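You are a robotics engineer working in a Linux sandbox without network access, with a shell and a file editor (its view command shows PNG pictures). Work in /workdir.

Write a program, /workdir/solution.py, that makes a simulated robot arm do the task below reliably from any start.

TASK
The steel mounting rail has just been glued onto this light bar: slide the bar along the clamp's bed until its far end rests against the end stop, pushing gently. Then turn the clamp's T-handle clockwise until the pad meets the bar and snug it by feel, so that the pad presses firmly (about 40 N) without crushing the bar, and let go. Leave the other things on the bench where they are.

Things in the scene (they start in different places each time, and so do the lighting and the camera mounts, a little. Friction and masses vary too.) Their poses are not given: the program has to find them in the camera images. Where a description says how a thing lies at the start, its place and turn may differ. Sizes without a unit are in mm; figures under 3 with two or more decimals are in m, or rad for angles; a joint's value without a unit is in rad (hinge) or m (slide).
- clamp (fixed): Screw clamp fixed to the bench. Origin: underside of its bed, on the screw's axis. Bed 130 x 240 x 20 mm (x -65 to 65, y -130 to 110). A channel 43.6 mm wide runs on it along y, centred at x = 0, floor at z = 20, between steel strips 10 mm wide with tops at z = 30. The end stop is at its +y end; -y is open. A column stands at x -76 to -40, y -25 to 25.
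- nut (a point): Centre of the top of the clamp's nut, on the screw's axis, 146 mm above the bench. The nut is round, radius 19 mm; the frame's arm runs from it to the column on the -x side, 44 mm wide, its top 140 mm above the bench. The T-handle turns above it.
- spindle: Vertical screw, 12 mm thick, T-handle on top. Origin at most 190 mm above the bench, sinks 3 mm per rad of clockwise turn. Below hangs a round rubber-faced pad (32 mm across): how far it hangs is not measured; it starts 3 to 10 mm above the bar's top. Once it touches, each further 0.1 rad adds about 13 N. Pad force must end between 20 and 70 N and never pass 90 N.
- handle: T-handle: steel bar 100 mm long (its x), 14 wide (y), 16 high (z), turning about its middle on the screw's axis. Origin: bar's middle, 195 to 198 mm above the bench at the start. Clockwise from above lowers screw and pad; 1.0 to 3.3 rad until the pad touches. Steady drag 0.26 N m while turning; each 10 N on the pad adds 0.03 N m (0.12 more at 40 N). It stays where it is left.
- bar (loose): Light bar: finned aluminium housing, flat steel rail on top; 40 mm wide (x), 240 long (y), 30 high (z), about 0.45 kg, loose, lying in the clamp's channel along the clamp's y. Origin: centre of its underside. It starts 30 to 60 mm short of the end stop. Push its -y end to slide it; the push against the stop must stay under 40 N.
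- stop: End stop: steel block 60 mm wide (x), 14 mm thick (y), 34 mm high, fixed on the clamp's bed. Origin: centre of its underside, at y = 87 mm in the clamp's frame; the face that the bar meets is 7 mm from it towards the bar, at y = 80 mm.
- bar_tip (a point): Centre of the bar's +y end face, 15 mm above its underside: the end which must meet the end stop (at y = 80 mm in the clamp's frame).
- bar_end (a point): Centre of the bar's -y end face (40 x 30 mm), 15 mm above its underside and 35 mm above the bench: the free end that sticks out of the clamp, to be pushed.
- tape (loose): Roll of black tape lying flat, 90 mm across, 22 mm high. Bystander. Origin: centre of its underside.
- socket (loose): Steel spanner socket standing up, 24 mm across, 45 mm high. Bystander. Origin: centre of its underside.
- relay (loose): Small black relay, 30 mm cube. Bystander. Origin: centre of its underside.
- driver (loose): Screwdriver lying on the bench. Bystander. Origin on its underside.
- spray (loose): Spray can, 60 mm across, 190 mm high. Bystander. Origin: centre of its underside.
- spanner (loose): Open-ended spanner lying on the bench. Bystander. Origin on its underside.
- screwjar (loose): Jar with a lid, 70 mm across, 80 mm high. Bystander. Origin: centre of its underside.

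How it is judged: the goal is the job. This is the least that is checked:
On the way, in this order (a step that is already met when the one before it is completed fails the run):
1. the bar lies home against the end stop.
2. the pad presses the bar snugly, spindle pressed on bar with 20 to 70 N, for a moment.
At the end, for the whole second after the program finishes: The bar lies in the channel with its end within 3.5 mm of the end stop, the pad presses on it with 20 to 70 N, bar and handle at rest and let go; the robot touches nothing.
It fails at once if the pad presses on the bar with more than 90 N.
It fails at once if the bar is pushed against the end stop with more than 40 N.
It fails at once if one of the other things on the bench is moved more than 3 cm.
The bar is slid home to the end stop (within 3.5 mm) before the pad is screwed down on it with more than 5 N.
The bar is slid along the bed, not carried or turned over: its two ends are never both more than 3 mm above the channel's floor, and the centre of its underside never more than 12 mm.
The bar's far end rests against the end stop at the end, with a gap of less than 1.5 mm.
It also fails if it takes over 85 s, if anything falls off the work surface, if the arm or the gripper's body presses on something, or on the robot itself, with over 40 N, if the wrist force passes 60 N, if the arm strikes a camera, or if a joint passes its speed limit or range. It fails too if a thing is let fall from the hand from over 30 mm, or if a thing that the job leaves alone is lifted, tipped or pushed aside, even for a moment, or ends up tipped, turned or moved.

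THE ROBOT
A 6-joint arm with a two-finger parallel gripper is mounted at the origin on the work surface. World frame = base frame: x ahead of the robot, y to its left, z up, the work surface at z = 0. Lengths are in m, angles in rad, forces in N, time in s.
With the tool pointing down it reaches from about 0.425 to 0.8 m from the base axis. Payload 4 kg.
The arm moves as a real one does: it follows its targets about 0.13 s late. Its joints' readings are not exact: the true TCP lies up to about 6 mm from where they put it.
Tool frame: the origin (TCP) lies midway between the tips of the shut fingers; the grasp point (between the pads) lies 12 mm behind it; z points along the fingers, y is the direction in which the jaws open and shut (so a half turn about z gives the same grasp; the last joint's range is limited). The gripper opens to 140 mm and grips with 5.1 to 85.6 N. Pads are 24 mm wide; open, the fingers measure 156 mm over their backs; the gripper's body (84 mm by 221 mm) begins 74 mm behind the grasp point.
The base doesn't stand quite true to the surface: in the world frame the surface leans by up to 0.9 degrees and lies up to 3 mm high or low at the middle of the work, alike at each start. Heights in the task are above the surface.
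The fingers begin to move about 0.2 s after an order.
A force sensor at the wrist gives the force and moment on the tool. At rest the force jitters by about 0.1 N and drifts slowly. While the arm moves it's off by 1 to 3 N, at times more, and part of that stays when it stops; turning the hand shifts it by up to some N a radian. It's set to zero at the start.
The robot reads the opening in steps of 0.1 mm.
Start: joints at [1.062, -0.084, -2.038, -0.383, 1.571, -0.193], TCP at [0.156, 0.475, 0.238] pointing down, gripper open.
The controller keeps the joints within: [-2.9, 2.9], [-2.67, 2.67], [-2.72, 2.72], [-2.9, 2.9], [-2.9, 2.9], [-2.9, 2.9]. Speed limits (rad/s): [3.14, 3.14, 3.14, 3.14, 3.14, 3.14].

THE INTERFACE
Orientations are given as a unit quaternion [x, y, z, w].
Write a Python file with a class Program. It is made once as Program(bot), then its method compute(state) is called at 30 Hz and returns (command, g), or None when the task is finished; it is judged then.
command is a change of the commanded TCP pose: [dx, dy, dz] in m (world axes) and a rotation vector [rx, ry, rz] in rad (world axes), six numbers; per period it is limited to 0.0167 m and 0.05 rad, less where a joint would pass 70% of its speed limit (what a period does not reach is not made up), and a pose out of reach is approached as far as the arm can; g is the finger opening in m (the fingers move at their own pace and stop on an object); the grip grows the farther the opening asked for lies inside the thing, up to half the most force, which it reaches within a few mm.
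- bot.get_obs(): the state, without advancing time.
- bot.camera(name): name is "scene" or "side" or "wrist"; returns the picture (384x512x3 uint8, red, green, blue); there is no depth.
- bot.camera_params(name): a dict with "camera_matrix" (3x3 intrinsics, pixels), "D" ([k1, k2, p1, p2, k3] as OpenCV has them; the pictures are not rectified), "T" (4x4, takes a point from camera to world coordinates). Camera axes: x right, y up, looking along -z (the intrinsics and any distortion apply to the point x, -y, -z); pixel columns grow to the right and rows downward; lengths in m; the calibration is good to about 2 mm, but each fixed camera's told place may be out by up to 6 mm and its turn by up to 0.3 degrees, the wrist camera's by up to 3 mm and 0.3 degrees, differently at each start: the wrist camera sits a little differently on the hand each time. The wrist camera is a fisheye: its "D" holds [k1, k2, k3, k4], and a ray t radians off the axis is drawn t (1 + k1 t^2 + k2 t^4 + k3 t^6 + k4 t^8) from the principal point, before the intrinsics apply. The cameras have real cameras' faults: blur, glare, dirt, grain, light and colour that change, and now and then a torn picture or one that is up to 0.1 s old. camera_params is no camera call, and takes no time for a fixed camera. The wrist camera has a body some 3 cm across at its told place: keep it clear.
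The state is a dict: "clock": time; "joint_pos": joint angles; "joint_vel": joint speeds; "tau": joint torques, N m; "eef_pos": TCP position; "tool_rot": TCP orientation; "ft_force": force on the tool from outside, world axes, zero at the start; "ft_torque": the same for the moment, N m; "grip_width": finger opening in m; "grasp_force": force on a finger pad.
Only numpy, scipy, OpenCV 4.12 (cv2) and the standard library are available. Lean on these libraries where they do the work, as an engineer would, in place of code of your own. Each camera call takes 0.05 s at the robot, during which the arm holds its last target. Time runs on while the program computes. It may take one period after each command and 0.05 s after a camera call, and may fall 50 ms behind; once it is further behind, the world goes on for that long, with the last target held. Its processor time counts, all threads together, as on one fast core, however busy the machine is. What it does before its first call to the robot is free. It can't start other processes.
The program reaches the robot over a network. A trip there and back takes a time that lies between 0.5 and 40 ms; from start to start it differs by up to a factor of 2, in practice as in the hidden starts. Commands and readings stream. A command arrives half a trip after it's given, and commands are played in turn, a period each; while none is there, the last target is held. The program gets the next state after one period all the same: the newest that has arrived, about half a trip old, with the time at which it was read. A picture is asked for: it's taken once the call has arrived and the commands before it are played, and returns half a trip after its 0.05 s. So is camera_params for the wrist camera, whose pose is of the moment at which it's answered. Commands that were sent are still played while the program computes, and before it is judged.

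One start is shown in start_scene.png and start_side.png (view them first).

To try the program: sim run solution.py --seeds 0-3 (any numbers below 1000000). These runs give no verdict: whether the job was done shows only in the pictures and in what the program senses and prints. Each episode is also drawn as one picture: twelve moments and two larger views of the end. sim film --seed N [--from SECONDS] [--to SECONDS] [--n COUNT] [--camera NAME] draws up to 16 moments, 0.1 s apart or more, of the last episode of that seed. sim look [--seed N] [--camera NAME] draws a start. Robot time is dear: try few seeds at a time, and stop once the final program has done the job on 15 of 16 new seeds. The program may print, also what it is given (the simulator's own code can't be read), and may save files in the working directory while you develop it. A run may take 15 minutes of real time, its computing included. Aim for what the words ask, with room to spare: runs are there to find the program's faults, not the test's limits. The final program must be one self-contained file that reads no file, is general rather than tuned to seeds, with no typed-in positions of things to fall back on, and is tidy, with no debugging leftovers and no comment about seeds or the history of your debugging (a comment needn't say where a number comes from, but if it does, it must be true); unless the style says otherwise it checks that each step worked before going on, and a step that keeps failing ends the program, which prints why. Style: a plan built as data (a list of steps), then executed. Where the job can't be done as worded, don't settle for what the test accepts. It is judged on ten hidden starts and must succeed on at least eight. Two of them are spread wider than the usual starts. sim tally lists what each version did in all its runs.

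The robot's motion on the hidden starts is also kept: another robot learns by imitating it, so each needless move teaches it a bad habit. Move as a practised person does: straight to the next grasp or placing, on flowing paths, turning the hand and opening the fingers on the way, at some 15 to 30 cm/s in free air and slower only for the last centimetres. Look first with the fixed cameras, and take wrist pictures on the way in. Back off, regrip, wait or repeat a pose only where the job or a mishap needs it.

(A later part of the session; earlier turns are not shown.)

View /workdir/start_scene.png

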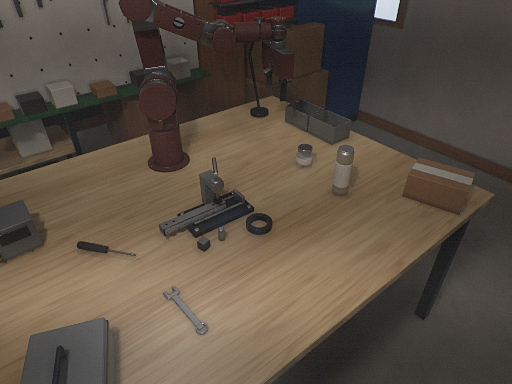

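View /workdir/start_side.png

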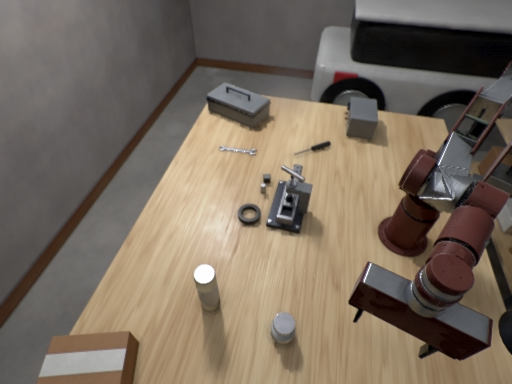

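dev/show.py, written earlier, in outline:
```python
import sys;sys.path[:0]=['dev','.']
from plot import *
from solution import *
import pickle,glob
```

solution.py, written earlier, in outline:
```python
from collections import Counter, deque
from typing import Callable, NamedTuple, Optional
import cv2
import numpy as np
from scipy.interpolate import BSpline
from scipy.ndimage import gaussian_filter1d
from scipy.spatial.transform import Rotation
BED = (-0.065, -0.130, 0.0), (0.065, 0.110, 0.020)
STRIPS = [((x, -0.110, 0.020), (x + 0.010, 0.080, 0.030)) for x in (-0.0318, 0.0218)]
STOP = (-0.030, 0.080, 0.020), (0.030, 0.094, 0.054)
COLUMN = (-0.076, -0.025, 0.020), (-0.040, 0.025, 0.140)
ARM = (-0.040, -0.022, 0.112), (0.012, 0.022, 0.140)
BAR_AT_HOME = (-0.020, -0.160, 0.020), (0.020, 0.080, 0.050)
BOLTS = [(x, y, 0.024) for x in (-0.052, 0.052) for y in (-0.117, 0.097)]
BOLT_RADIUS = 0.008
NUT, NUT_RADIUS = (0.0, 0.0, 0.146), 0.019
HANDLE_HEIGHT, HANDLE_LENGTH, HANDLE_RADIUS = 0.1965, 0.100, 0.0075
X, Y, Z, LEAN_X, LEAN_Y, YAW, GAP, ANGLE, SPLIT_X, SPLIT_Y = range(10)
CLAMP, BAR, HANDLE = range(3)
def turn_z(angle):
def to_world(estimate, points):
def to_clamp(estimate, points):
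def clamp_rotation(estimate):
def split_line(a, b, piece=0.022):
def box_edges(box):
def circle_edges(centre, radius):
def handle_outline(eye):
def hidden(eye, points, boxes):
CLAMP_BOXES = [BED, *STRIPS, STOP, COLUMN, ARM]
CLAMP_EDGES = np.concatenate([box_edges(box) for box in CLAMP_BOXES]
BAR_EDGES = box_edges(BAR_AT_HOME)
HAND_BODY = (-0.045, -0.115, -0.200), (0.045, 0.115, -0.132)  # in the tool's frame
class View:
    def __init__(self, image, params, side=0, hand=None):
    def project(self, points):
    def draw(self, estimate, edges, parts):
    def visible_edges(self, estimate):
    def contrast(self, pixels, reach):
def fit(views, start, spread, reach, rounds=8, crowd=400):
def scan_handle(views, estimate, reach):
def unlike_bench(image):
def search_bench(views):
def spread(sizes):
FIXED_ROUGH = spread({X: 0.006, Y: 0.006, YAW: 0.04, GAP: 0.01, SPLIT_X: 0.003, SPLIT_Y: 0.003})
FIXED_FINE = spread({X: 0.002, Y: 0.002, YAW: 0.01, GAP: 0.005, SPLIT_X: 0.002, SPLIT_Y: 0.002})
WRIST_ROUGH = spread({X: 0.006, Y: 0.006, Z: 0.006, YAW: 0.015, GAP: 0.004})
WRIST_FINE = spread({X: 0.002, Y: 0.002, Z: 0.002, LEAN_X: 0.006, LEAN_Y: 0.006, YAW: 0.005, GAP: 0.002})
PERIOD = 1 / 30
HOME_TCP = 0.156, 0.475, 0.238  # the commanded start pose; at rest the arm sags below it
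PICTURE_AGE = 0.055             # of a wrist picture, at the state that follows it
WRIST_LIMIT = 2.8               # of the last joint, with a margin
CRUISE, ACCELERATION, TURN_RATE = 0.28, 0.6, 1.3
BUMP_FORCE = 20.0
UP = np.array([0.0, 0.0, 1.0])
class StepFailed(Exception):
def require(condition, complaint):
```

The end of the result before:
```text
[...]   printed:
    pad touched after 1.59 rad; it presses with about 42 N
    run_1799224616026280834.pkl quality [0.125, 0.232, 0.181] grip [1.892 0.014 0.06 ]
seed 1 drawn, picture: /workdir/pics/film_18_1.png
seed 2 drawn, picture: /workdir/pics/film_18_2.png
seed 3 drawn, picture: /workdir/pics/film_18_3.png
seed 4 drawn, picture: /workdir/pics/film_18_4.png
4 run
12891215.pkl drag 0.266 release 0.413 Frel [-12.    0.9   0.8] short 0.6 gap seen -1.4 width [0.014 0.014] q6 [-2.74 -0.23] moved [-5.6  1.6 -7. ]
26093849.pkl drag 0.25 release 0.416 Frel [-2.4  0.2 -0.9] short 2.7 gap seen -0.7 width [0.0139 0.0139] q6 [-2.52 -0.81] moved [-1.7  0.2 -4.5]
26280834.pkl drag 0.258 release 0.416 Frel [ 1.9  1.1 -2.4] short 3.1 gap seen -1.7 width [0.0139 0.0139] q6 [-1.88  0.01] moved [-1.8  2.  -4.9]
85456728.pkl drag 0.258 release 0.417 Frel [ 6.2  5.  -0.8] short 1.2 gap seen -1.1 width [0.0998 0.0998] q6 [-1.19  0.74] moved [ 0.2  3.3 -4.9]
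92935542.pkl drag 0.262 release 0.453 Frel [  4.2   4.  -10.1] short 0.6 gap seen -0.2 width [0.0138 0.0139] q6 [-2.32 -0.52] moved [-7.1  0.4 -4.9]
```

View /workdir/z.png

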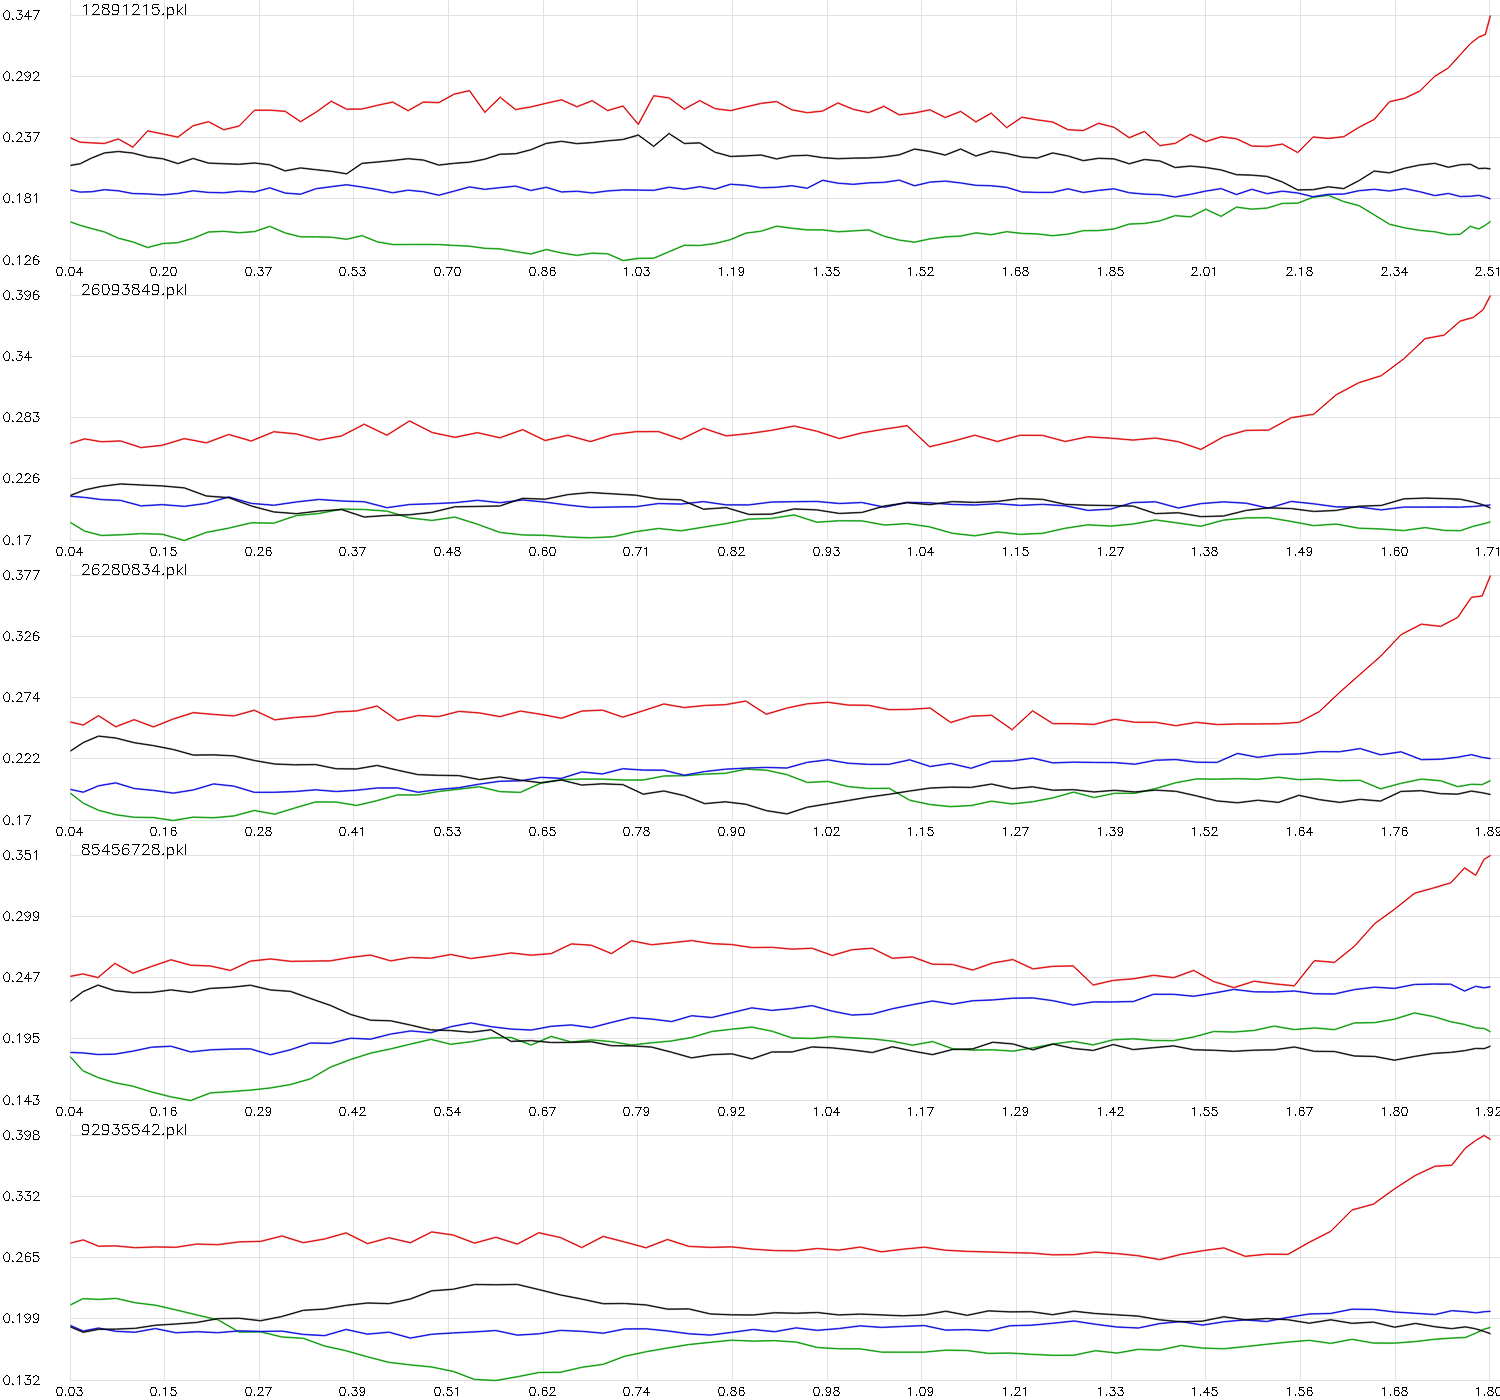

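```bash
cd /workdir; cat > dev/end.py <<'E'
import sys;sys.path[:0]=['dev','.']
from show import *
P=[]
for f in sorted(glob.glob('data/run_*'))[int(sys.argv[1]):][:8]:
    D,fits=load(f); i=np.flatnonzero(D['name']=='snug the handle'); i=np.arange(i[-1]-40,min(i[-1]+25,len(D['yaw'])))
    a=D['yaw'][i[0]]-D['yaw'][i]; M=D['ft_torque'][i,2]; M=M-M[:15].mean()
    P.append((f[-12:],D['clock'][i],np.c_[M,(a-a[40])*.39+.12,D['grasp_force'][i]/400].clip(-.35,.2)))
plot(P,H=280)
E
python3 dev/end.py -5; cp z.png z1.png; python3 dev/show.py -2
```

View /workdir/z1.png

View /workdir/z.png

```text
reach behind the bar [0.    4.025]
slide the bar home [4.0583 7.    ]
reach over the handle [7.0333 8.9333]
grip the handle [ 8.9667 10.3333]
snug the handle [10.3667 13.1   ]
let go [13.1333 14.1   ]
end [14.1333 14.1333]
[ 0.6404  0.1437  0.      0.      0.      0.3236  0.0464  0.      0.0011 -0.0014] 0.173
[ 0.6402  0.1438  0.      0.      0.      0.3211  0.0464 -0.561   0.0012 -0.0011] 0.139
[ 0.6362  0.1466 -0.0018  0.      0.      0.3108  0.0489 -0.561   0.0012 -0.0011] 0.284
[ 0.6363  0.1467 -0.0015  0.0003 -0.0018  0.3114  0.0491 -0.561   0.0012 -0.0011] 0.219
[ 0.6353  0.1447 -0.0027  0.0003 -0.0018  0.3155 -0.0008 -0.561   0.0012 -0.0011] 0.231
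[ 0.6354  0.1449 -0.0031 -0.0066 -0.0023  0.3159 -0.0011 -0.561   0.0012 -0.0011] 0.145
```

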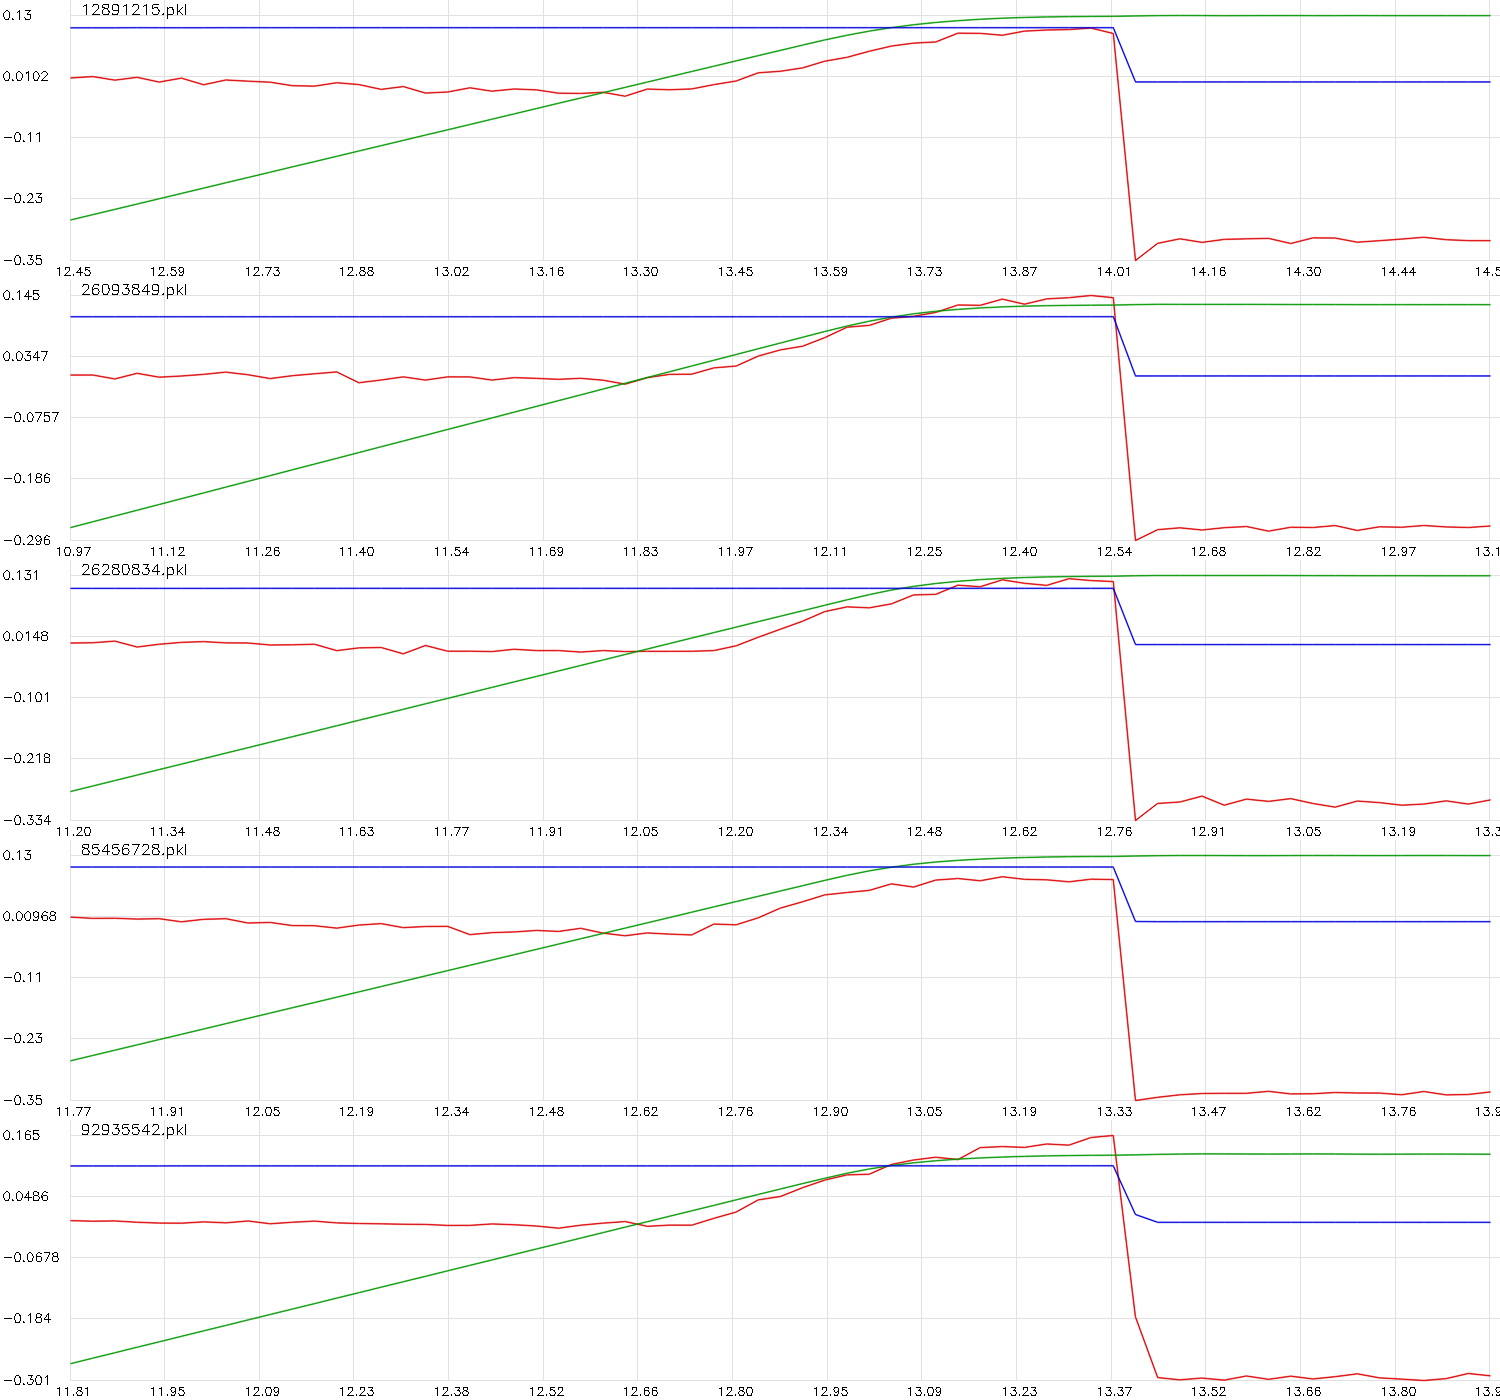

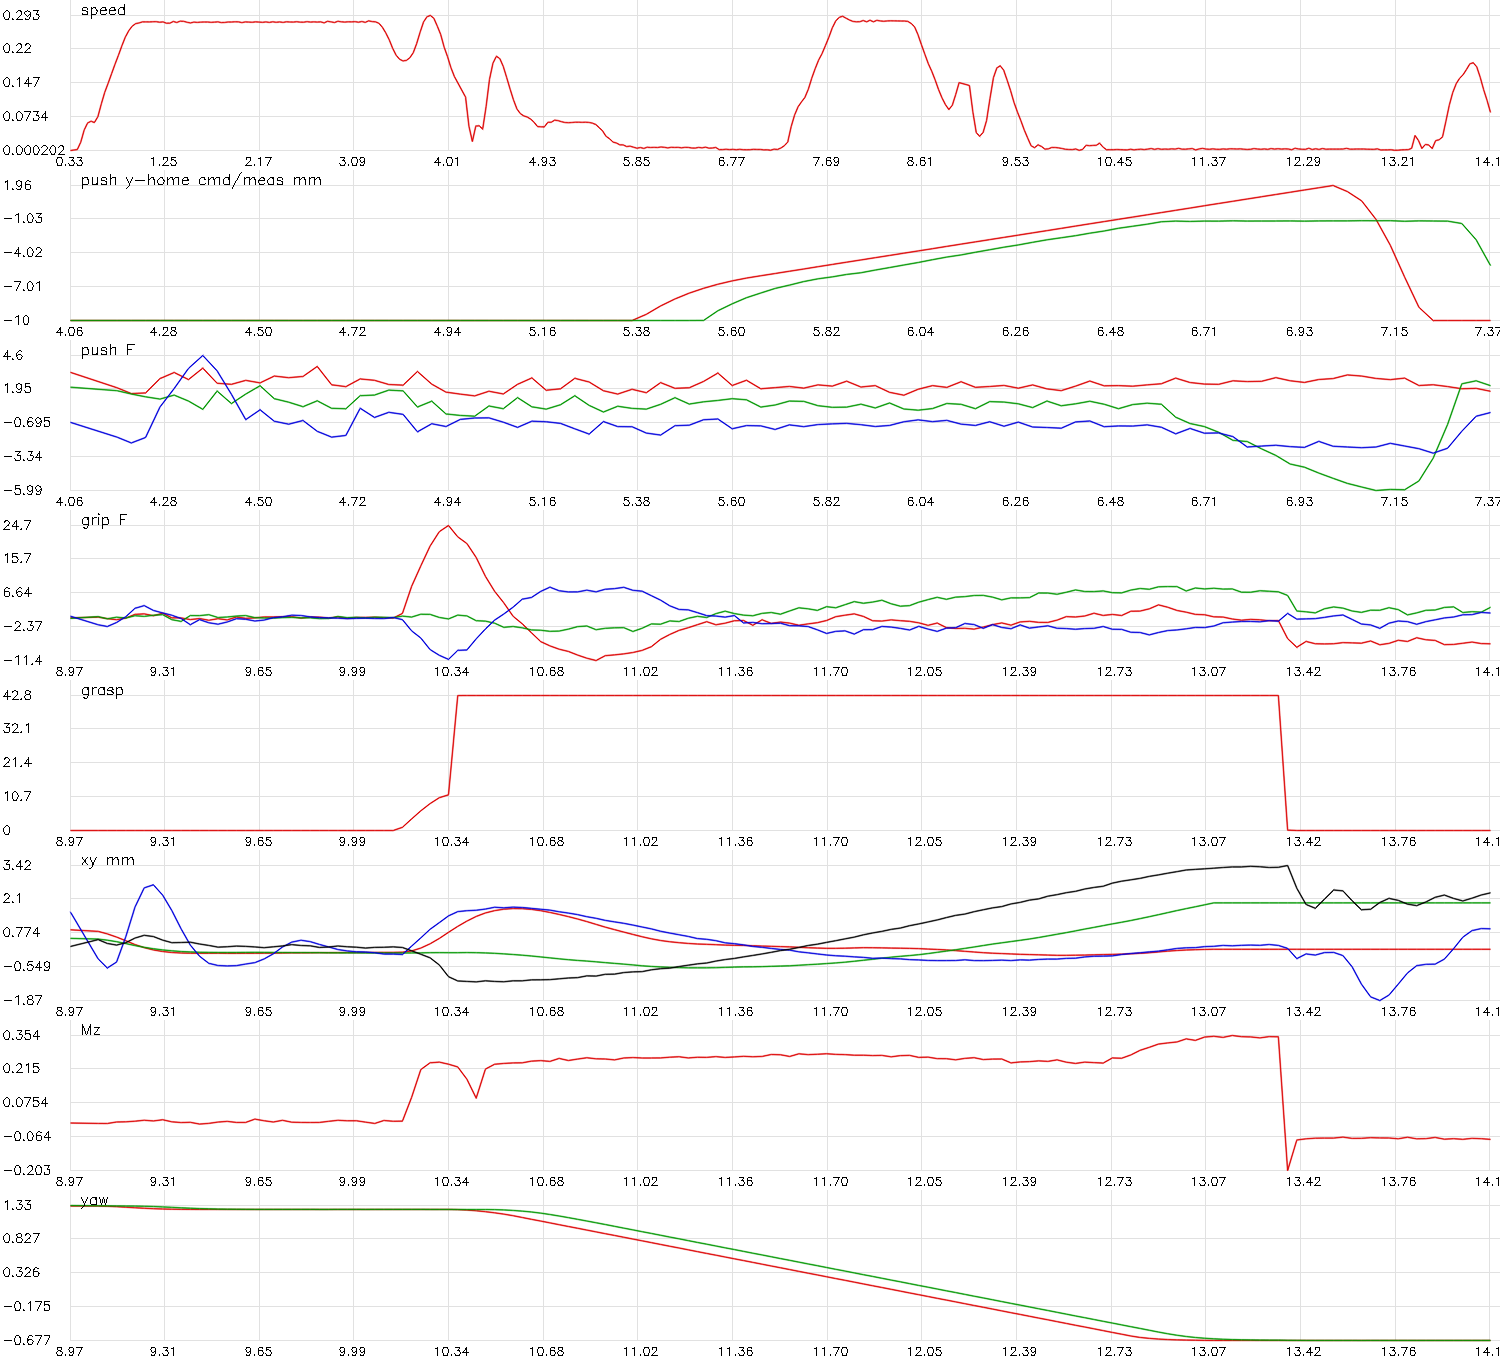

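```bash
cd /workdir; cat > dev/stress.py <<'E'
import sys;sys.path[:0]=['dev','.']
from show import *
import solution as S
def overlay(v,e,size=130,k=3):
    E,p=v.visible_edges(e); px=v.draw(e,E,p); c=(px.reshape(-1,2).min(0)+px.reshape(-1,2).max(0))/2
    o=np.clip(c-size/2,0,[512-size,384-size]).astype(int)
    im=cv2.resize(np.ascontiguousarray(v.image[o[1]:o[1]+size,o[0]:o[0]+size,::-1]),None,fx=k,fy=k,interpolation=cv2.INTER_CUBIC)
    for s,q in zip(px,p):
        a,b=np.int32(((s-o+.5)*k-.5)*16); cv2.line(im,tuple(a+(b-a)//5),tuple(b-(b-a)//5),[(0,255,0),(255,255,0),(0,0,255)][q],1,cv2.LINE_AA,4)
    return im
if __name__=='__main__':
  rng=np.random.default_rng(1);O=[]
  for f in sorted(glob.glob('data/run_*'))[int(sys.argv[1]):]:
    D,fits=load(f)
    for k in range(3,len(fits),2):
        v=[View(*a) for a in fits[k][0]]; ref=fits[k][2].copy(); res=[]
        for mag in (.008,.014,.04):
            er=[];qs=[]
            for n in range(12):
                e=ref.copy(); d=rng.normal(size=3); e[:3]+=mag*d/np.linalg.norm(d); e[YAW]+=rng.normal()*.012; e[GAP]+=rng.normal()*.003; e[3:5]=0
                e,_=fit(v,e,WRIST_ROUGH,16); e,q=fit(v,e,WRIST_FINE,5)
                er.append(np.linalg.norm((to_world(e,[0,0,.19] if k>3 else [0,-.16,.03])-to_world(ref,[0,0,.19] if k>3 else [0,-.16,.03])))*1e3);qs.append(q)
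            er=np.array(er);qs=np.array(qs)
            res.append('max %.1f q %.2f-%.2f'%(er.max(),qs.min(),qs.max()) if mag<.03 else 'wrong q max %.2f'%qs[er>8].max())
        print(f[-9:],k,res)
        if k>3: ref[ANGLE]=scan_handle(v,ref,2)
        O.append(overlay(v[0],ref,220,1.8))
  O=O[-20:];O+=[O[0]*0]*(-len(O)%5)
  cv2.imwrite('z.png',np.vstack([np.hstack(O[i:i+5]) for i in range(0,len(O),5)]))
E
python3 dev/stress.py 0
```

View /workdir/z.png

```text
91215.pkl 3 ['max 1.2 q 0.22-0.23', 'max 1.5 q 0.22-0.23', 'wrong q max 0.14']
91215.pkl 5 ['max 2.3 q 0.17-0.18', 'max 1.8 q 0.17-0.18', 'wrong q max 0.11']
93849.pkl 3 ['max 0.5 q 0.23-0.24', 'max 1.2 q 0.22-0.24', 'wrong q max 0.16']
93849.pkl 5 ['max 1.6 q 0.17-0.18', 'max 3.5 q 0.17-0.18', 'wrong q max 0.15']
80834.pkl 3 ['max 0.9 q 0.23-0.24', 'max 1.1 q 0.23-0.24', 'wrong q max 0.12']
80834.pkl 5 ['max 1.0 q 0.18-0.18', 'max 0.9 q 0.17-0.18', 'wrong q max 0.10']
56728.pkl 3 ['max 1.4 q 0.22-0.22', 'max 15.8 q 0.15-0.23', 'wrong q max 0.13']
56728.pkl 5 ['max 1.1 q 0.14-0.15', 'max 7.3 q 0.10-0.15', 'wrong q max 0.11']
35542.pkl 3 ['max 1.0 q 0.20-0.21', 'max 1.1 q 0.20-0.22', 'wrong q max 0.15']
35542.pkl 5 ['max 1.3 q 0.19-0.19', 'max 1.4 q 0.18-0.19', 'wrong q max 0.15']
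```

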